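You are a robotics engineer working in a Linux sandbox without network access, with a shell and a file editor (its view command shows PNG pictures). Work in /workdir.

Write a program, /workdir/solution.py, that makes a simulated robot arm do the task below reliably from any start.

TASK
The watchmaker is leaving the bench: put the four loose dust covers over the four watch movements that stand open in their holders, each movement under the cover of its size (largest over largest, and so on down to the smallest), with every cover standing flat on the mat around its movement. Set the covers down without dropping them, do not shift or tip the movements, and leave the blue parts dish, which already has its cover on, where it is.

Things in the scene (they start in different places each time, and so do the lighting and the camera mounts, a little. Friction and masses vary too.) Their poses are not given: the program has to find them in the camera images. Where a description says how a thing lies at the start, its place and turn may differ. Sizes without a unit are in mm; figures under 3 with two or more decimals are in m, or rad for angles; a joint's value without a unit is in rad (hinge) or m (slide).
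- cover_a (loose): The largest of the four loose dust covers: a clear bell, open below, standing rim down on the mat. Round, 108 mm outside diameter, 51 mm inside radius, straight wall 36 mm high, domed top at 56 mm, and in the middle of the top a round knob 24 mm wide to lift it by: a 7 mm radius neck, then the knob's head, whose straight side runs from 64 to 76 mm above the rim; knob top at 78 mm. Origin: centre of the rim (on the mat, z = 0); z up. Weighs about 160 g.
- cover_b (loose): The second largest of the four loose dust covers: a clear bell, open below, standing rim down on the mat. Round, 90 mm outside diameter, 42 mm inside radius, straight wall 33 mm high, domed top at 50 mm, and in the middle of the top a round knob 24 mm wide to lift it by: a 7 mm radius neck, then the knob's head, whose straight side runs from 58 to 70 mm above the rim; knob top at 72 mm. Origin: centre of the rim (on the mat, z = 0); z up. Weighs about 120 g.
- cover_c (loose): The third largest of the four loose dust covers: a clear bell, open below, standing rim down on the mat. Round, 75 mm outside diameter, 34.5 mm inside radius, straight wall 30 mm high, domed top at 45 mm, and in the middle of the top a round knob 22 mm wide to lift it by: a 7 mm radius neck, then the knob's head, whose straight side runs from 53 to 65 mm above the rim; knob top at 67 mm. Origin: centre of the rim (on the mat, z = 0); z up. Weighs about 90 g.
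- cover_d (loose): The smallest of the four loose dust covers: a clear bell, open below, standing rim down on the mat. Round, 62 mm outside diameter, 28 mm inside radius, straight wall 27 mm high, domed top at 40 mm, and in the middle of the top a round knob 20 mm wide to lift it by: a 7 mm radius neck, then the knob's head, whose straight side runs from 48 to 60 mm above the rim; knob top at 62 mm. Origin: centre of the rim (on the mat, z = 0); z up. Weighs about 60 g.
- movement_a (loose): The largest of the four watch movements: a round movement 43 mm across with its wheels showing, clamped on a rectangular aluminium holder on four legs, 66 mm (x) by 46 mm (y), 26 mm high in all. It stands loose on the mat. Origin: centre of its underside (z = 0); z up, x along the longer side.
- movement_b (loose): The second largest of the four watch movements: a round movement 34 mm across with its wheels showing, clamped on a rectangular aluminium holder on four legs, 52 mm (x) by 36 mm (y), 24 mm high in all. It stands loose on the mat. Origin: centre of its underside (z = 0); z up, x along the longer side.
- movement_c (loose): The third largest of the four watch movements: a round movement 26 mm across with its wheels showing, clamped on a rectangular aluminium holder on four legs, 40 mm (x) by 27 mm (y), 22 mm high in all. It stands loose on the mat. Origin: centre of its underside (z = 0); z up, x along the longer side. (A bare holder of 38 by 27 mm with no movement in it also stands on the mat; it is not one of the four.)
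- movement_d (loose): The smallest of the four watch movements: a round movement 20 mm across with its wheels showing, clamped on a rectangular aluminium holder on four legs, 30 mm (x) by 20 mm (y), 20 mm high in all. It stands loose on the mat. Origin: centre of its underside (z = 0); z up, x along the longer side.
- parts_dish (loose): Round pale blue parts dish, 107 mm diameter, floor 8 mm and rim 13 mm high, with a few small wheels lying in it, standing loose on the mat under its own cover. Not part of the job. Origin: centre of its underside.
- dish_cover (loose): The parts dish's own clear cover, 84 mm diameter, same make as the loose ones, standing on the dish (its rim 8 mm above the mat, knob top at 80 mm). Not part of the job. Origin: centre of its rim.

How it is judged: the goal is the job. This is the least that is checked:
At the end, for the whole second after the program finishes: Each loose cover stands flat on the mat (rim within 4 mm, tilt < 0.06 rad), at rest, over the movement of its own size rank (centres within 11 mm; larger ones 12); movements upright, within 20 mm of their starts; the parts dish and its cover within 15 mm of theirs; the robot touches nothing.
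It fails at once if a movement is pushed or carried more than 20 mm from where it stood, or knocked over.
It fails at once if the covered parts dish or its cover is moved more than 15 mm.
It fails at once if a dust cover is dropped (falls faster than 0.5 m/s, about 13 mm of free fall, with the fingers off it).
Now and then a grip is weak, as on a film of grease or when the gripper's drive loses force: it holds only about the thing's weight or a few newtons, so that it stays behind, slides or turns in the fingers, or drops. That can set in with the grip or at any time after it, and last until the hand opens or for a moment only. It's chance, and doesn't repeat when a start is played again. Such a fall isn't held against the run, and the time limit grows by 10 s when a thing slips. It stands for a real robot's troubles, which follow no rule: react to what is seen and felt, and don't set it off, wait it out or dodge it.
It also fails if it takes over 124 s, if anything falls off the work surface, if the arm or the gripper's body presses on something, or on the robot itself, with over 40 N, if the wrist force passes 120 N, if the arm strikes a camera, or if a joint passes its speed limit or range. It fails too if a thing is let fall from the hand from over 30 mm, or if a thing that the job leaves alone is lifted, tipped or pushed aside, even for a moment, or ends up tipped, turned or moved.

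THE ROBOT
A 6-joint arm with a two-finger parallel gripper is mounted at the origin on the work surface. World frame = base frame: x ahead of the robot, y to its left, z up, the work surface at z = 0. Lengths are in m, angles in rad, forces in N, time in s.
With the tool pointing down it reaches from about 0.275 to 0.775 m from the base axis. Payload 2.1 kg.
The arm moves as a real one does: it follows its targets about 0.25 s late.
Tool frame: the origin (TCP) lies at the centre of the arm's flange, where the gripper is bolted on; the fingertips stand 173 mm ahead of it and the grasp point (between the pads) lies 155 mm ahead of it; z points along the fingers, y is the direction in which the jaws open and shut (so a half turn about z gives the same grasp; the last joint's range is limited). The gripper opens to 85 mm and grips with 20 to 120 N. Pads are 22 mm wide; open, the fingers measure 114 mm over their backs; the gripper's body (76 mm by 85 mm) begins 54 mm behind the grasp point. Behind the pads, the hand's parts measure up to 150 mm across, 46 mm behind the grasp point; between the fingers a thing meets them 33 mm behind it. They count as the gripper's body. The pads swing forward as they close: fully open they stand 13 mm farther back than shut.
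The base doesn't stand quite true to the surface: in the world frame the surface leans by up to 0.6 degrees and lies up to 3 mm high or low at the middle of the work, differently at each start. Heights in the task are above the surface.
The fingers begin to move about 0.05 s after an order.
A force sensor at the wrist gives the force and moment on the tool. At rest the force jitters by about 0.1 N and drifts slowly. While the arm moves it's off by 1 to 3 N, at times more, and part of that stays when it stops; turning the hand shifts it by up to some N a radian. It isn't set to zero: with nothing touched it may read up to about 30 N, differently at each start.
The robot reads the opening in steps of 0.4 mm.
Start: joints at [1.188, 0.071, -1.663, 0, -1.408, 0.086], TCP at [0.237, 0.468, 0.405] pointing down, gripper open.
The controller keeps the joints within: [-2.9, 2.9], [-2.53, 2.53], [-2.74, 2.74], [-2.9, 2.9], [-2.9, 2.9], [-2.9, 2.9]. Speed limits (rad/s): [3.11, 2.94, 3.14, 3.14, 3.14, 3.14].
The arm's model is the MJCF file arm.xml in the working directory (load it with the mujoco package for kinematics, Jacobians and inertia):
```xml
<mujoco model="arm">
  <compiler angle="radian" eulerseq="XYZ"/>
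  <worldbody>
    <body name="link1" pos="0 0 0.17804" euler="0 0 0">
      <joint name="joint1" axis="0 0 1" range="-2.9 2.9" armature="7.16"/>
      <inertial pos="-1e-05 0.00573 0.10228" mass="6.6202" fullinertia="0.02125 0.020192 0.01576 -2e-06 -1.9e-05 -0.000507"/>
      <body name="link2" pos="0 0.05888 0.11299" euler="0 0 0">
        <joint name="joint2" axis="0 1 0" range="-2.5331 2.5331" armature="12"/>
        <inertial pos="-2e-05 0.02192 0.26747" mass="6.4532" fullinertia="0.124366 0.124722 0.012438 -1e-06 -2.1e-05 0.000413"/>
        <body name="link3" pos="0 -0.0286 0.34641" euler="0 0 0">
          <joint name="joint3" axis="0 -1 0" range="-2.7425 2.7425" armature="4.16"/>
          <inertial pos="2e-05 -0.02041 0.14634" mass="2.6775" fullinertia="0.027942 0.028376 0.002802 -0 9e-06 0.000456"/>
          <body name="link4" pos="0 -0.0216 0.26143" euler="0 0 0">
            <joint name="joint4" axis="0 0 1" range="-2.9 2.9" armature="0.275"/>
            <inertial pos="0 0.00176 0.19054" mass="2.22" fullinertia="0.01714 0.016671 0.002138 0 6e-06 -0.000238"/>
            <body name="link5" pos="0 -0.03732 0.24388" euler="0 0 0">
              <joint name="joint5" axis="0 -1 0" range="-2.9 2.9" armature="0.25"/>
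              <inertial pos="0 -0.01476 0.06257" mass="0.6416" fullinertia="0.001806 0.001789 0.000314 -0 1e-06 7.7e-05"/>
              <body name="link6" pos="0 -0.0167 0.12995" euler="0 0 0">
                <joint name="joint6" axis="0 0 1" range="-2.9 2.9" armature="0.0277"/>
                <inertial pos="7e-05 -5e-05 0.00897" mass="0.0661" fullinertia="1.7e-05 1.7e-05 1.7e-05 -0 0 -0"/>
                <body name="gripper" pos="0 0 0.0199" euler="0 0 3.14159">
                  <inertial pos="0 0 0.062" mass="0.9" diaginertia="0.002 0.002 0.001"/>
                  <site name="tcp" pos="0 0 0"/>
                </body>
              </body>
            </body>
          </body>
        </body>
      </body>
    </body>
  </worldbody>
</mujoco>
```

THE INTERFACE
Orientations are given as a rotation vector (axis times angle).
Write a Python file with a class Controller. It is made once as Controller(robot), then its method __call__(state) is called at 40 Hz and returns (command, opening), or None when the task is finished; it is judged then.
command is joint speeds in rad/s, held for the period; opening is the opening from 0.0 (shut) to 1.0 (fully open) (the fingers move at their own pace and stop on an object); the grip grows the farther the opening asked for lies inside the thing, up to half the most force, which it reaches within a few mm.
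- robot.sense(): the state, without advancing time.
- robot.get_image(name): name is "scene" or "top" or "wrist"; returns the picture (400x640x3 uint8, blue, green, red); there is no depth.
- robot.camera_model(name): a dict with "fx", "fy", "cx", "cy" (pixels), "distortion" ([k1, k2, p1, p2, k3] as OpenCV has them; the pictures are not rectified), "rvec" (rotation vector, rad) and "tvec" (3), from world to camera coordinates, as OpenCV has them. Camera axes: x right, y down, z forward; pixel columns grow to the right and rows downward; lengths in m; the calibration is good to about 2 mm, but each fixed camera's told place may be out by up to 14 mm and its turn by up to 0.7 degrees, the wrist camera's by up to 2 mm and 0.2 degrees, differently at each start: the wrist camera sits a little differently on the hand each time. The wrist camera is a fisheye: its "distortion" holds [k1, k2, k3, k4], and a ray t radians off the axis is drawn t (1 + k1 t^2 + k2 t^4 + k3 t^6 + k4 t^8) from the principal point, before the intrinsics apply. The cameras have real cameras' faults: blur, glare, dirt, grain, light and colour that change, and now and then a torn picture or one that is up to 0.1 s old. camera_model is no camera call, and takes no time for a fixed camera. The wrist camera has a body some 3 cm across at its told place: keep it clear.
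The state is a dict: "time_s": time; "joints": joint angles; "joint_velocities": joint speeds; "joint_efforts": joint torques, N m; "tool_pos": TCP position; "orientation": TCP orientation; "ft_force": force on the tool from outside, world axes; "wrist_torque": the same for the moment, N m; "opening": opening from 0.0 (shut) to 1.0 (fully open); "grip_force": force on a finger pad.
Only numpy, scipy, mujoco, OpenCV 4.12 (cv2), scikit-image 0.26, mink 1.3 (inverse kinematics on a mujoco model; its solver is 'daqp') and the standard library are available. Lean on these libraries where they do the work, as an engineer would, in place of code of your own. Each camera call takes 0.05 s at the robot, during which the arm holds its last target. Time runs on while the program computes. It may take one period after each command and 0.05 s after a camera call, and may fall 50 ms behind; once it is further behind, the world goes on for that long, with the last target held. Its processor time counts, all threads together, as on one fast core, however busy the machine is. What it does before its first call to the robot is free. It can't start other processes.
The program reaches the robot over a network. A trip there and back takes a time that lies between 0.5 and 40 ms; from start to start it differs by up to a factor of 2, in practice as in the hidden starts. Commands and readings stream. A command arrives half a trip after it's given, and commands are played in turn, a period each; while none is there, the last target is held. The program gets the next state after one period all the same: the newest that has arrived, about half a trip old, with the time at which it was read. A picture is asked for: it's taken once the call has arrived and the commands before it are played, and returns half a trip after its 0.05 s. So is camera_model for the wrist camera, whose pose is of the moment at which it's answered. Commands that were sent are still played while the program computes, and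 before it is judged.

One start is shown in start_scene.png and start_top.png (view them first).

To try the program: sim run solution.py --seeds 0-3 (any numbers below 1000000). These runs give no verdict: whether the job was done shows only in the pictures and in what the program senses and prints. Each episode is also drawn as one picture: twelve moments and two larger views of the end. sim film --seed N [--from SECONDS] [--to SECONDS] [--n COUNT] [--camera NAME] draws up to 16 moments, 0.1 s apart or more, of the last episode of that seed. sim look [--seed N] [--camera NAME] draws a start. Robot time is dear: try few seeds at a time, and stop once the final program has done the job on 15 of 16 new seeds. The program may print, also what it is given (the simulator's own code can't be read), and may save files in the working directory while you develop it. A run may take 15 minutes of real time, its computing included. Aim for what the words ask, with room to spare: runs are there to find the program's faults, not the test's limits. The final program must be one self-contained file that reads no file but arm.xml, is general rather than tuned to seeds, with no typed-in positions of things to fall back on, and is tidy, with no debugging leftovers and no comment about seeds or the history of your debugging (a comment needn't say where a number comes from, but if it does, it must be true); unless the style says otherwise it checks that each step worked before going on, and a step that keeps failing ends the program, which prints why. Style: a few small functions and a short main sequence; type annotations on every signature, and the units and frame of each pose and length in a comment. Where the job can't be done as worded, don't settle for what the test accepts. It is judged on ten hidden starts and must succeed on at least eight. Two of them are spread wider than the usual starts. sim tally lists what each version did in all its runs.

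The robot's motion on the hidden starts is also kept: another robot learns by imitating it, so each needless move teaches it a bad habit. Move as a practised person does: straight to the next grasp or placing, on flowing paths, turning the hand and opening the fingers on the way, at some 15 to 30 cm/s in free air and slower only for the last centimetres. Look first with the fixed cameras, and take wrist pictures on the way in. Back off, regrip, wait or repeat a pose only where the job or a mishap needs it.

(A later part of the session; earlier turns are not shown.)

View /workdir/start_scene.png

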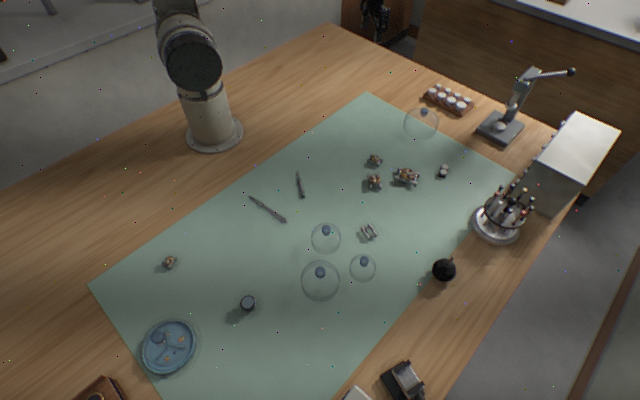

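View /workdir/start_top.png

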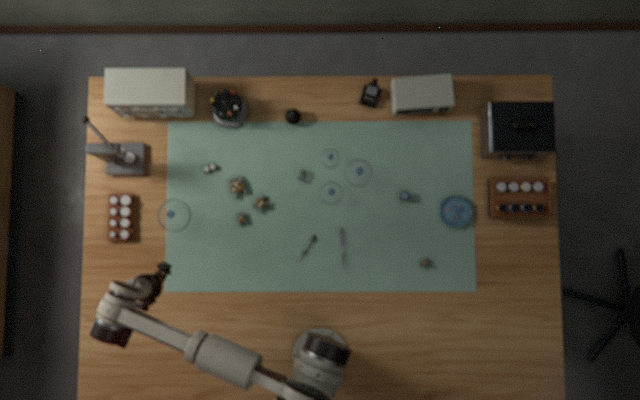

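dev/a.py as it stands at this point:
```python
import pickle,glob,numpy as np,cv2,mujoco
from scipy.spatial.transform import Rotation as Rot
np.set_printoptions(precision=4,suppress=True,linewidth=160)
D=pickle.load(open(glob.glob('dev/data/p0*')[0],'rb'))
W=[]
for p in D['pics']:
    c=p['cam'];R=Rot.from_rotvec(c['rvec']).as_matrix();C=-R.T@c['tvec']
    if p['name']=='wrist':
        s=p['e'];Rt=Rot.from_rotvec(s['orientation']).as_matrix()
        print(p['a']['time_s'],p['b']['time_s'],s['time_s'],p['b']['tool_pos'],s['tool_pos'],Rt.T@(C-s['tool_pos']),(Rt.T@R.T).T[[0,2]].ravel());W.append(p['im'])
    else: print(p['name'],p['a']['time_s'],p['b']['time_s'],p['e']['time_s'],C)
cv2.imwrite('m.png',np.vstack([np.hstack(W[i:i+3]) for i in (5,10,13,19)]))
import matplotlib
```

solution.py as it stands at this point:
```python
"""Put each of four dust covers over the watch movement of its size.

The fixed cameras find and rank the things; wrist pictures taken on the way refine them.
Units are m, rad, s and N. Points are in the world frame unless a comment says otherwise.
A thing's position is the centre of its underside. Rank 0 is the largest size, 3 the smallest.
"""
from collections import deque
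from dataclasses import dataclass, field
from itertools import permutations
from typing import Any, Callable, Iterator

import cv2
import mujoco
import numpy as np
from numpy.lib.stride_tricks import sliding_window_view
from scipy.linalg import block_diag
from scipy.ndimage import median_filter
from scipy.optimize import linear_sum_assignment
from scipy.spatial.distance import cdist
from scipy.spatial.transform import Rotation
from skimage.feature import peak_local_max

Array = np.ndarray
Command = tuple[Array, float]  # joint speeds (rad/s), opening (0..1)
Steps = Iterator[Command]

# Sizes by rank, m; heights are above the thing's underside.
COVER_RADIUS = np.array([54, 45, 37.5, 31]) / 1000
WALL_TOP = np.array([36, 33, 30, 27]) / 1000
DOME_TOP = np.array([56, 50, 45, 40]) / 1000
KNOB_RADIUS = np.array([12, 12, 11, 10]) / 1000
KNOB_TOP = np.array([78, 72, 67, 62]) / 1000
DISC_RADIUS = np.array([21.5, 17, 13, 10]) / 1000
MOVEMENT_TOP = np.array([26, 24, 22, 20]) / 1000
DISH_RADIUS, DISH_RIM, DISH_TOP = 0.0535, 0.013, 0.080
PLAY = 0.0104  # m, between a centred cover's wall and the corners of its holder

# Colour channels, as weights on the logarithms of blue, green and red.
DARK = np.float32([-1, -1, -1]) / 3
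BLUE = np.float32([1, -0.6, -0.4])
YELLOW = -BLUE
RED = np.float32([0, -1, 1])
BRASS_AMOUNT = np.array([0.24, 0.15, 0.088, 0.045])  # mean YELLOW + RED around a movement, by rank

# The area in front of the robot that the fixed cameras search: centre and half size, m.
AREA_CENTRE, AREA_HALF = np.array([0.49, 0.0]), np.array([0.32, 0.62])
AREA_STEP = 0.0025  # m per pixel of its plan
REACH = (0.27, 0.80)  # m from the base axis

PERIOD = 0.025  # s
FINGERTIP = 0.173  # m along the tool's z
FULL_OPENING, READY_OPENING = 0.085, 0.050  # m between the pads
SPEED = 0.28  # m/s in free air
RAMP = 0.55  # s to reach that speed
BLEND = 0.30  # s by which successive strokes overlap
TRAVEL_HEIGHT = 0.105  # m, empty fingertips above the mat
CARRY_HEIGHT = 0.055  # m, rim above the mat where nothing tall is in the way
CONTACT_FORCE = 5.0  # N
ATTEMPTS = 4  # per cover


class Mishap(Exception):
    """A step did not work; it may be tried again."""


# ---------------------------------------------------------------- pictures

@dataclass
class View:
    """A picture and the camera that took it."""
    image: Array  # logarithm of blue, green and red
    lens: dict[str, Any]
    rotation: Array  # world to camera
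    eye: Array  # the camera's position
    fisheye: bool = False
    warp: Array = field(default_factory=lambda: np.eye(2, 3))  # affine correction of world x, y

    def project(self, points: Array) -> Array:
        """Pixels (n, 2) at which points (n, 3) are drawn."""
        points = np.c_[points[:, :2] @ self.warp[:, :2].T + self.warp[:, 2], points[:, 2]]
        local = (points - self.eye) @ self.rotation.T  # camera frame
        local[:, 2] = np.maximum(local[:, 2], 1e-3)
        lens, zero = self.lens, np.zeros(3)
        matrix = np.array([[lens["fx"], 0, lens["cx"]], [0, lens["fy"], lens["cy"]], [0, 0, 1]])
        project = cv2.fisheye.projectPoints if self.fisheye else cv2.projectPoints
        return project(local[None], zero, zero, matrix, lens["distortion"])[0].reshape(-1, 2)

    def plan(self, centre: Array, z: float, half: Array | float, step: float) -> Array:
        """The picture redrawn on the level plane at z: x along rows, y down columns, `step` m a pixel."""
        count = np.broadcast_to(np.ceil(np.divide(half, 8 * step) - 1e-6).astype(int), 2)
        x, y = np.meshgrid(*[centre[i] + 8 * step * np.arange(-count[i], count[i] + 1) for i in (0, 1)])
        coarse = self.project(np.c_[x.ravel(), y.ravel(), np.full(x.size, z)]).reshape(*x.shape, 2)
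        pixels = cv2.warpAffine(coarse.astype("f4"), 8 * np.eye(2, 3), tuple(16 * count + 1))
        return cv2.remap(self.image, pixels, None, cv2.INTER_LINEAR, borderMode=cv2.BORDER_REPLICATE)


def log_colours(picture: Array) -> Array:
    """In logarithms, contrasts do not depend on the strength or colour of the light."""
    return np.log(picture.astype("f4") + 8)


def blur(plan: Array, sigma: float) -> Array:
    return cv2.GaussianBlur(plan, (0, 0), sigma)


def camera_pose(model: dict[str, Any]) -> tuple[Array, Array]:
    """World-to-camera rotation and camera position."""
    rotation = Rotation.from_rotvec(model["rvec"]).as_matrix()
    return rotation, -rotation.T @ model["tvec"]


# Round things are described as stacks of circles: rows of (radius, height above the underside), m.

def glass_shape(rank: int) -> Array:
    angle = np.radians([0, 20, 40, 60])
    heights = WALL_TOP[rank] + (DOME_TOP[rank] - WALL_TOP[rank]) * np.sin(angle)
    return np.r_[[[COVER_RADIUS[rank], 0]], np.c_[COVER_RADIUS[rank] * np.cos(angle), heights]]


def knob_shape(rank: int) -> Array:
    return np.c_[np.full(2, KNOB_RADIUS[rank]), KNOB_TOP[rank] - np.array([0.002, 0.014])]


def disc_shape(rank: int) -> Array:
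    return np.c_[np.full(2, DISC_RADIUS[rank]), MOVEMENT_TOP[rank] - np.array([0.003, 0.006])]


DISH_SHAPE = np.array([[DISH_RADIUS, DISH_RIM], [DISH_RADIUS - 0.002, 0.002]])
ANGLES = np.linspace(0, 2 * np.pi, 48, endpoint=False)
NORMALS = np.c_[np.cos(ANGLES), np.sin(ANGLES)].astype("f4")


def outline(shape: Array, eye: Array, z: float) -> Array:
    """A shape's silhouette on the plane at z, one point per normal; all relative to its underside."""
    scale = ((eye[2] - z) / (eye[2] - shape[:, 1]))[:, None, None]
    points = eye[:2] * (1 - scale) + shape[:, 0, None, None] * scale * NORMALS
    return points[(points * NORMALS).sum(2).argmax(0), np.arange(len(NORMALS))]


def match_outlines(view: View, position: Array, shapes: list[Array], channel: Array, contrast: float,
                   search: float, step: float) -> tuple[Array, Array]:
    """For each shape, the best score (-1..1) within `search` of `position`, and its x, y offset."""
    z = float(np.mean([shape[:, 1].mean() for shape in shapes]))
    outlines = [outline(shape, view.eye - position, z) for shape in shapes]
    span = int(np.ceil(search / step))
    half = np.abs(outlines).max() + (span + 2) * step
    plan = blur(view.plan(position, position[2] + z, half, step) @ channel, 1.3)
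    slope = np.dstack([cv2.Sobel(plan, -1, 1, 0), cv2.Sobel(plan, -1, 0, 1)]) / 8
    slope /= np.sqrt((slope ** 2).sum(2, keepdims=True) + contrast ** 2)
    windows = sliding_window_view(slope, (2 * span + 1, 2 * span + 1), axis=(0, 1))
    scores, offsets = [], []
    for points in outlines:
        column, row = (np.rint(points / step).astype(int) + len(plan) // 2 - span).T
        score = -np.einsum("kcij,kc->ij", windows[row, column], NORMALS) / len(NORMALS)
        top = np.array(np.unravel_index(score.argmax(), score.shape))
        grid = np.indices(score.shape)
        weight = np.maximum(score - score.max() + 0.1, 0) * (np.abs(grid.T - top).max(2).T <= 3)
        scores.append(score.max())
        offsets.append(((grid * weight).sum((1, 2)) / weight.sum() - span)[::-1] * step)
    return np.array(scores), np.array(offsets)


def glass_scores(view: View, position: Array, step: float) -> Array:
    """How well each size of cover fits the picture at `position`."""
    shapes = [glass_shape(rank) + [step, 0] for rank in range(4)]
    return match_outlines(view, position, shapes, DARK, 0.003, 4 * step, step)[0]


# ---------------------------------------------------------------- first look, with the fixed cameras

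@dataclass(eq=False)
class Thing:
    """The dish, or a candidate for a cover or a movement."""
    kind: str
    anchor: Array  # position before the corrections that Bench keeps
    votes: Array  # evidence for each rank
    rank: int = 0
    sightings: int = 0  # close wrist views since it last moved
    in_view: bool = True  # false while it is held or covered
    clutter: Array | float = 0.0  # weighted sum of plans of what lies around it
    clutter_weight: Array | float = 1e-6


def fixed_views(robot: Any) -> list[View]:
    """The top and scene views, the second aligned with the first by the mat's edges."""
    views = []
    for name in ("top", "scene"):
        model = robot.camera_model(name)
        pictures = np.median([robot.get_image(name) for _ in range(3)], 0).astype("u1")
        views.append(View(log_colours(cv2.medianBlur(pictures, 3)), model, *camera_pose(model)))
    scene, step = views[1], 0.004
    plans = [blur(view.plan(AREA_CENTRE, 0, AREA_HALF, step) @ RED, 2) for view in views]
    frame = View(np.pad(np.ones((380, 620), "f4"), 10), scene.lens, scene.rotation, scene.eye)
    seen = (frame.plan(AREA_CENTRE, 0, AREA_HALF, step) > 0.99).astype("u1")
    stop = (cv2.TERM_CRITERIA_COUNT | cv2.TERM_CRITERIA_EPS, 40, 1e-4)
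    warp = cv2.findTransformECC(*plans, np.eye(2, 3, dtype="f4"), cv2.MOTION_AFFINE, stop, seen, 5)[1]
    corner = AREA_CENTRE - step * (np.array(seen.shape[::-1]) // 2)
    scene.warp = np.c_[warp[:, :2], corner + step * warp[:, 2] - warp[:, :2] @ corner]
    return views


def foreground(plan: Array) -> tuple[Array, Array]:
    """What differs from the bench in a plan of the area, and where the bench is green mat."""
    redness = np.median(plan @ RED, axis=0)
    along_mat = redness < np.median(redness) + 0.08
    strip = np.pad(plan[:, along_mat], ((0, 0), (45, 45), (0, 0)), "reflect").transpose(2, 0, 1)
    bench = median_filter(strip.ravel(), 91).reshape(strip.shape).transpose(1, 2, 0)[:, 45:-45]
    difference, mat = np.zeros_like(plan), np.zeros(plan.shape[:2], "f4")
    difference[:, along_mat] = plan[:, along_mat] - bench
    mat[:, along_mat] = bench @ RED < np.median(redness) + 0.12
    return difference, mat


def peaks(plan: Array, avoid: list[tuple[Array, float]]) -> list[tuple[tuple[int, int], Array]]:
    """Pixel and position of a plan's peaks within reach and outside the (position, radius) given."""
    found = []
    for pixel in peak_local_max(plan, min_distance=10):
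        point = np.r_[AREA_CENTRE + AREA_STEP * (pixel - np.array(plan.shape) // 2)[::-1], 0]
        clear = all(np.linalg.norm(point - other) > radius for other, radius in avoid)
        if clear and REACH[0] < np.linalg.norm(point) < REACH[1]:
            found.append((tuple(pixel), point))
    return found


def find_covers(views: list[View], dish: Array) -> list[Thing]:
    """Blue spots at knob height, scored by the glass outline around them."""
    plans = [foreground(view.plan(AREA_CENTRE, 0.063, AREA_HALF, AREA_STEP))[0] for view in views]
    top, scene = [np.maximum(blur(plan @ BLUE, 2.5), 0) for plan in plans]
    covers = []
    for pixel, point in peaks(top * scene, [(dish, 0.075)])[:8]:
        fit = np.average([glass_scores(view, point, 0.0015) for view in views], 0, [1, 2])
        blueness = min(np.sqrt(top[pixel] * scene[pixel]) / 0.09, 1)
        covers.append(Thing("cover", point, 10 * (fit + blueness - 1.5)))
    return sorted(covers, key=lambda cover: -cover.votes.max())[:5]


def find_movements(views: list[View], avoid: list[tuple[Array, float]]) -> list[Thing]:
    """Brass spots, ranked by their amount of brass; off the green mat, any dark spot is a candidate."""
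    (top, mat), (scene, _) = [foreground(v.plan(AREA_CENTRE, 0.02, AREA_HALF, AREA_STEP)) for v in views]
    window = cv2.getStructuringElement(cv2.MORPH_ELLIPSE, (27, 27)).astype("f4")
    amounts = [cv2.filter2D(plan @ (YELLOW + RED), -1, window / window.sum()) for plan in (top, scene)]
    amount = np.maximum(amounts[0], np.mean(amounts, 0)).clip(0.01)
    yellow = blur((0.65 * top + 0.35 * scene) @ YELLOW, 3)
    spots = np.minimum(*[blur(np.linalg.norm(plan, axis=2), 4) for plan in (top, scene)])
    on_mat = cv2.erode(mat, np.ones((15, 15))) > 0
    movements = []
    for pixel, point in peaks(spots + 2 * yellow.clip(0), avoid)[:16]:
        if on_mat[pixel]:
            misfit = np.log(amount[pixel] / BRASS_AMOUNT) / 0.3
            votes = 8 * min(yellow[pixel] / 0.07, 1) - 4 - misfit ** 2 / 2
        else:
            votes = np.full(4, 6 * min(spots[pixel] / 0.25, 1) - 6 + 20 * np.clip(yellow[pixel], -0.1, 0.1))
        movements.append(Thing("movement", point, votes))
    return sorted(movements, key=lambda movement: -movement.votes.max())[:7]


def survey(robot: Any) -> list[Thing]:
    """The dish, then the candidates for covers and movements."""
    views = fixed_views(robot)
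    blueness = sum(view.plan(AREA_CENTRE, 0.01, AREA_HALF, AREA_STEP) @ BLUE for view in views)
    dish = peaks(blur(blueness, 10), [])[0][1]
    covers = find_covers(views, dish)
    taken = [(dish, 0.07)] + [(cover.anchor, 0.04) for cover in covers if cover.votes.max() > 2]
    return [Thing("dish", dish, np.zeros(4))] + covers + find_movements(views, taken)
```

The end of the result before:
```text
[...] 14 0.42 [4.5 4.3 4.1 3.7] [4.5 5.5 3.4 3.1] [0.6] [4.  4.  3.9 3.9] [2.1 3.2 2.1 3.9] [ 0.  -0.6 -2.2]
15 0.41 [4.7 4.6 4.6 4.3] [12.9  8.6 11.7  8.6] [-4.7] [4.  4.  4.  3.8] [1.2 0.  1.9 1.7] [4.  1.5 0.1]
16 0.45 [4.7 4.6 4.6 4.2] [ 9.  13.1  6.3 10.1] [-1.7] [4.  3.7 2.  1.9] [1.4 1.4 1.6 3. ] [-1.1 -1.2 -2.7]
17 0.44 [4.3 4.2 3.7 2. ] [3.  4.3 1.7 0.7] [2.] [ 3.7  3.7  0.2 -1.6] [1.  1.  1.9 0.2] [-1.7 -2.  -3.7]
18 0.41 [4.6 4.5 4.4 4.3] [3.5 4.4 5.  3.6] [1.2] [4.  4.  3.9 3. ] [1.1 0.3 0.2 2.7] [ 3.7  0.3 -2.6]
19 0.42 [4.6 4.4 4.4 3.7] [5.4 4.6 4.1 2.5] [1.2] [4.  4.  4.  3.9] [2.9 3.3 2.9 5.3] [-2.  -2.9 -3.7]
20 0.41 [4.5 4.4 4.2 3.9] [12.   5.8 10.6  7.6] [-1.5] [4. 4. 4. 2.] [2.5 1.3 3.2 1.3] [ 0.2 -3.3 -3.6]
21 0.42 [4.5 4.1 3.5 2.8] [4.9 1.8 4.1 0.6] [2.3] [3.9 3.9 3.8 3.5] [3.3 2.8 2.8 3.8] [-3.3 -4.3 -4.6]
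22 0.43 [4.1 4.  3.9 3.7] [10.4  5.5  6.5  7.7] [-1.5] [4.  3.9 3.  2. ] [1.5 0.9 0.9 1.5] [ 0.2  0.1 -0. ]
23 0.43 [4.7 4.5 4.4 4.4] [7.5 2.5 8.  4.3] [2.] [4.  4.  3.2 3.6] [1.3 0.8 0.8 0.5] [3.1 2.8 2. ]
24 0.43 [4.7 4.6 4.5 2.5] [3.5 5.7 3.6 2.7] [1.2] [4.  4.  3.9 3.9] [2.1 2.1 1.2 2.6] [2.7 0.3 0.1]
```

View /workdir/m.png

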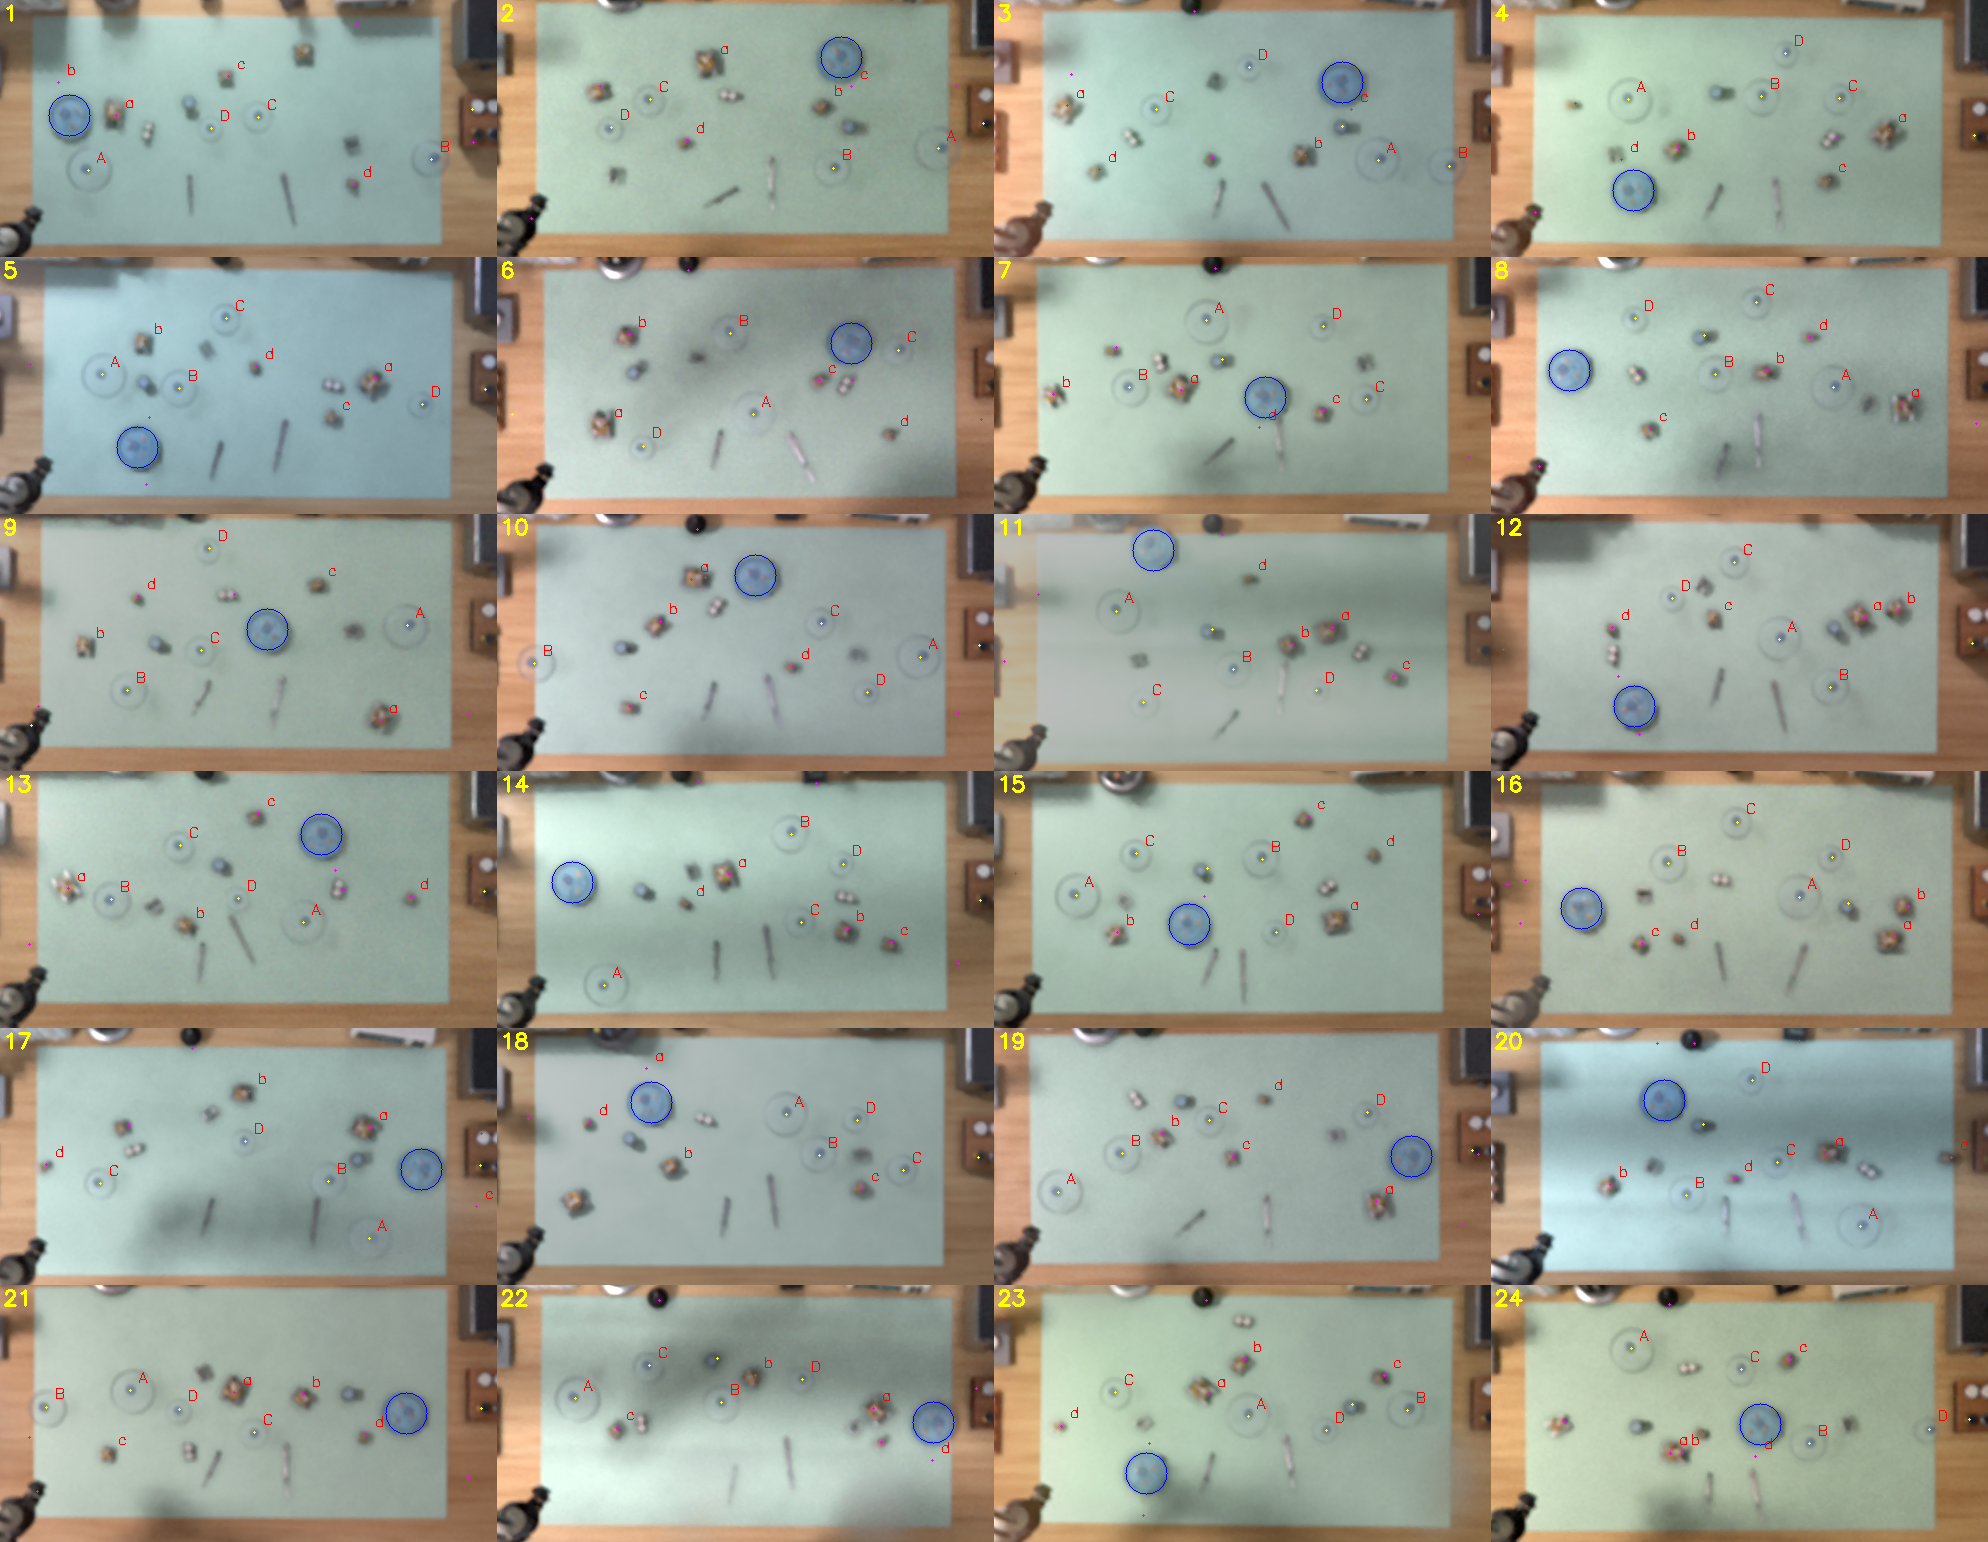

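```bash
cd /workdir; python - <<'E'
s=open('solution.py').read()
i=s.index('def foreground(')
s=s[:i]+'''def distances(point: Array, plan: Array) -> Array:
    """Distance from a point to each pixel of a plan of the area."""
    y, x = (np.indices(plan.shape[:2]).T - np.array(plan.shape[:2]) // 2).T * AREA_STEP
    return np.hypot(AREA_CENTRE[0] + x - point[0], AREA_CENTRE[1] + y - point[1])


def foreground(view: View, z: float, dish: Array) -> tuple[Array, Array]:
    """What differs from the bench in a plan of the area at z, and where the bench is green mat."""
    plan = view.plan(AREA_CENTRE, z, AREA_HALF, AREA_STEP)
    redness = np.median(plan @ RED, axis=0)
    along_mat = redness < np.median(redness) + 0.08
    on_dish = distances(dish, plan)[..., None] < DISH_RADIUS + 0.015
    strip = np.where(on_dish, np.median(plan, axis=1, keepdims=True), plan)[:, along_mat]
    strip = np.pad(strip, ((0, 0), (45, 45), (0, 0)), "reflect").transpose(2, 0, 1)
    bench = median_filter(strip.ravel(), 91).reshape(strip.shape).transpose(1, 2, 0)[:, 45:-45]
    difference, mat = np.zeros_like(plan), np.zeros(plan.shape[:2], "f4")
    difference[:, along_mat] = plan[:, along_mat] - bench
    mat[:, along_mat] = bench @ RED < np.median(redness) + 0.12
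    return difference, mat


def unrest(difference: Array, point: Array, radius: float) -> float:
    """How much a ring around a point differs from the bench: high on furniture and tools."""
    ring = np.abs(distances(point, difference) - radius) < 0.004
    return float(np.percentile(np.linalg.norm(difference[ring], axis=1), 65))


def peaks(plan: Array, avoid: list[tuple[Array, float]]) -> list[tuple[tuple[int, int], Array]]:
    """Pixel and position of a plan's peaks, best first, within reach and outside each (position, radius)."""
    found = []
    for pixel in peak_local_max(plan, min_distance=6, exclude_border=12, num_peaks=120):
        point = np.r_[AREA_CENTRE + AREA_STEP * (pixel - np.array(plan.shape) // 2)[::-1], 0]
        clear = all(np.linalg.norm(point - other) > radius for other, radius in avoid)
        if clear and REACH[0] < np.linalg.norm(point) < REACH[1]:
            found.append((tuple(pixel), point))
            avoid = avoid + [(point, 0.042)]
    return found


def find_covers(views: list[View], dish: Array) -> list[Thing]:
    """Blue spots at knob height, scored by the clear glass and its outline around them."""
    plans = [foreground(view, 0.063, dish)[0] for view in views]
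    top, scene = [np.maximum(blur(plan @ BLUE, 2.5), 0) for plan in plans]
    covers = []
    for pixel, point in peaks(top * scene, [(dish, 0.075)])[:8]:
        fit = np.average([glass_scores(view, point, 0.0015) for view in views], 0, [1, 2])
        blueness = min(np.sqrt(top[pixel] * scene[pixel]) / 0.09, 1)
        covers.append(Thing("cover", point, 10 * (fit + blueness - unrest(plans[0], point, 0.022) - 1.4)))
    return sorted(covers, key=lambda cover: -cover.votes.max())[:5]


def find_movements(views: list[View], dish: Array, covers: list[Thing]) -> list[Thing]:
    """Brass spots, ranked by their amount of brass; off the green mat, any lone spot is a candidate."""
    (top, mat), (scene, _) = [foreground(view, 0.02, dish) for view in views]
    window = cv2.getStructuringElement(cv2.MORPH_ELLIPSE, (27, 27)).astype("f4")
    amounts = [cv2.filter2D(plan @ (YELLOW + RED), -1, window / window.sum()) for plan in (top, scene)]
    amount = np.maximum(amounts[0], np.mean(amounts, 0)).clip(0.01)
    yellow = blur((0.65 * top + 0.35 * scene) @ YELLOW, 3)
    spots = np.minimum(*[blur(np.linalg.norm(plan, axis=2), 4) for plan in (top, scene)])
    on_mat = cv2.erode(mat, np.ones((15, 15))) > 0
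    taken = [(dish, 0.07)] + [(cover.anchor, 0.04) for cover in covers if cover.votes.max() > 2]
    movements = []
    for pixel, point in peaks(spots + 3 * yellow.clip(0), taken)[:20]:
        if on_mat[pixel]:
            misfit = np.log(amount[pixel] / BRASS_AMOUNT) / 0.3
            votes = 8 * min(yellow[pixel] / 0.07, 1) - 4 - np.minimum(misfit ** 2 / 2, 4)
        else:
            lone = min(spots[pixel] / 0.25, 1) - 2 * unrest(top, point, 0.045)
            votes = np.full(4, 6 * lone - 5 + 10 * np.clip(yellow[pixel], -0.1, 0.1))
        movements.append(Thing("movement", point, votes))
    return sorted(movements, key=lambda movement: -movement.votes.max())[:7]


def survey(robot: Any) -> list[Thing]:
    """The dish, then the candidates for covers and movements."""
    views = fixed_views(robot)
    blueness = sum(view.plan(AREA_CENTRE, 0.01, AREA_HALF, AREA_STEP) @ BLUE for view in views)
    dish = peaks(blur(blueness, 10), [])[0][1]
    covers = find_covers(views, dish)
    return [Thing("dish", dish, np.zeros(4))] + covers + find_movements(views, dish, covers)
'''
open('solution.py','w').write(s)
E
python dev/g.py
```

View /workdir/m.png

```text
1 0.73 [5.2 4.5 4.3 4.1] [9.3 9.3 8.6 9.2] [-4.3] [4.  3.9 3.9 3.4] [3.1 3.1 2.  2. ] [ 0.9 -0.2 -1.4]
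2 0.6 [5.  4.6 3.6 3.3] [10.5  6.4 13.2  6.4] [-4.] [4.  3.9 3.7 3.7] [2.3 2.3 4.6 2.3] [-2.6 -3.4 -3.9]
3 0.78 [5.  4.3 4.2 3.9] [12.5  8.3  5.8 10. ] [-1.6] [4.  3.9 3.1 3.5] [1.7 1.7 1.9 1.9] [ 1.1 -1.  -2.4]
4 0.64 [5.4 5.1 5.  4.8] [9.3 8.3 8.1 9.8] [-3.] [4.  4.  4.  2.6] [2.3 3.2 2.3 5.3] [-2.9 -3.  -3.7]
5 0.64 [5.4 5.2 4.7 3.5] [11.4  9.4  9.6  9.4] [-6.1] [4.  4.  4.  3.9] [3.2 4.9 2.9 2.9] [-0.9 -1.6 -2.9]
6 0.97 [4.2 4.2 4.1 2.4] [10.2  9.   9.7  7.6] [-5.3] [4.  4.  3.6 3.2] [2.3 2.3 0.1 0.1] [ 0.6 -1.3 -1.5]
7 0.96 [5.4 5.2 5.  4.5] [13.1 10.6 10.  10. ] [-6.3] [4.  4.  3.9 2. ] [3.9 2.2 2.2 5.1] [-3.1 -3.1 -3.2]
8 0.56 [5.2 4.9 4.7 4.5] [13.5 10.5  9.5  9.1] [-4.6] [4.  4.  3.9 3.9] [3.7 2.1 2.1 3.7] [-2.1 -2.9 -4.4]
9 0.6 [5.5 5.2 5.1 4.4] [14.2 10.  10.7 10. ] [-9.] [4.  3.9 3.8 3.7] [3.3 0.9 4.9 0.9] [-1.  -2.4 -2.9]
10 0.7 [5.4 4.9 4.5 1.2] [8.  6.9 7.6 3.2] [-2.] [4.  4.  4.  3.5] [2.6 2.5 2.6 2.5] [ 0.1 -2.4 -2.4]
11 0.62 [4.9 4.9 4.5 3.8] [13.1  9.2  8.3  5.5] [-1.6] [4.  4.  3.9 3.9] [2.3 2.8 5.1 2.3] [-1.2 -2.1 -3.6]
12 0.63 [5.3 5.1 5.1 5.1] [12.6  7.1  8.6 10.1] [-1.9] [4.  4.  4.  3.9] [4.2 2.  3.6 2. ] [-0.2 -2.5 -3.1]
13 0.72 [5.2 5.2 5.  3.2] [6.  7.4 6.7 6. ] [-0.8] [4.  3.9 3.9 3.9] [1.8 1.8 3.  3. ] [-2.8 -3.4 -4.1]
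14 0.98 [4.9 4.8 4.5 4.1] [9.3 8.9 8.2 7.8] [-3.7] [4.  4.  4.  3.9] [3.1 2.2 2.2 3.3] [ 0.6 -2.  -2.4]
15 1.0 [5.5 5.2 5.2 4.4] [12.9  8.6 11.7  8.6] [-6.5] [4.  4.  4.  3.8] [2.  2.  2.9 3.6] [ 0.2  0.1 -1.1]
16 0.72 [5.4 5.  4.8 4.7] [15.1 11.3 10.1  8.3] [-3.6] [ 4.   3.8  3.  -0.3] [1.4 1.4 3.9 0.7] [-1.  -2.8 -3. ]
17 0.6 [4.8 4.7 4.3 2.8] [6.8 8.1 5.6 4.8] [-1.3] [4.  4.  3.8 1.5] [4.  1.2 1.2 2.5] [-1.  -2.1 -3.2]
18 0.75 [5.5 5.1 5.  4.7] [9.1 8.1 7.3 6.4] [-1.7] [4.  3.9 3.9 3. ] [2.4 2.3 2.3 5.4] [-2.4 -2.5 -3.3]
19 1.0 [5.1 4.7 4.5 4.4] [7.1 6.3 7.3 5.1] [-0.7] [4.  4.  4.  3.9] [3.  3.2 3.  5.1] [-1.2 -3.  -3.2]
20 0.86 [5.3 5.1 4.6 4.3] [12.   8.3  8.3 10.3] [-6.] [4.  4.  3.9 1.8] [2.6 1.4 3.2 1.4] [-0.1 -3.1 -4.4]
21 0.78 [4.8 4.4 3.8 2.8] [8.3 5.3 7.6 3.6] [-0.8] [3.9 3.9 3.8 3.6] [3.3 2.8 2.8 3.8] [-0.2 -3.  -4.2]
22 1.04 [4.9 4.7 4.3 3.7] [11.4 10.2  7.2  7.2] [-4.4] [4.  3.9 0.4 0.3] [1.5 1.6 0.  0. ] [ 0.  -1.1 -1.4]
23 1.05 [5.2 5.1 5.  4.4] [12.2 11.4  8.3  5.7] [-1.4] [4.  4.  4.  3.6] [2.4 2.4 2.4 1.9] [ 1.6  0.1 -3. ]
24 0.84 [5.4 5.2 5.2 2.7] [9.1 7.  9.1 6.8] [-1.8] [4.  4.  3.9 2.7] [2.2 2.2 2.4 2. ] [ 0.8 -0.9 -1.9]
```

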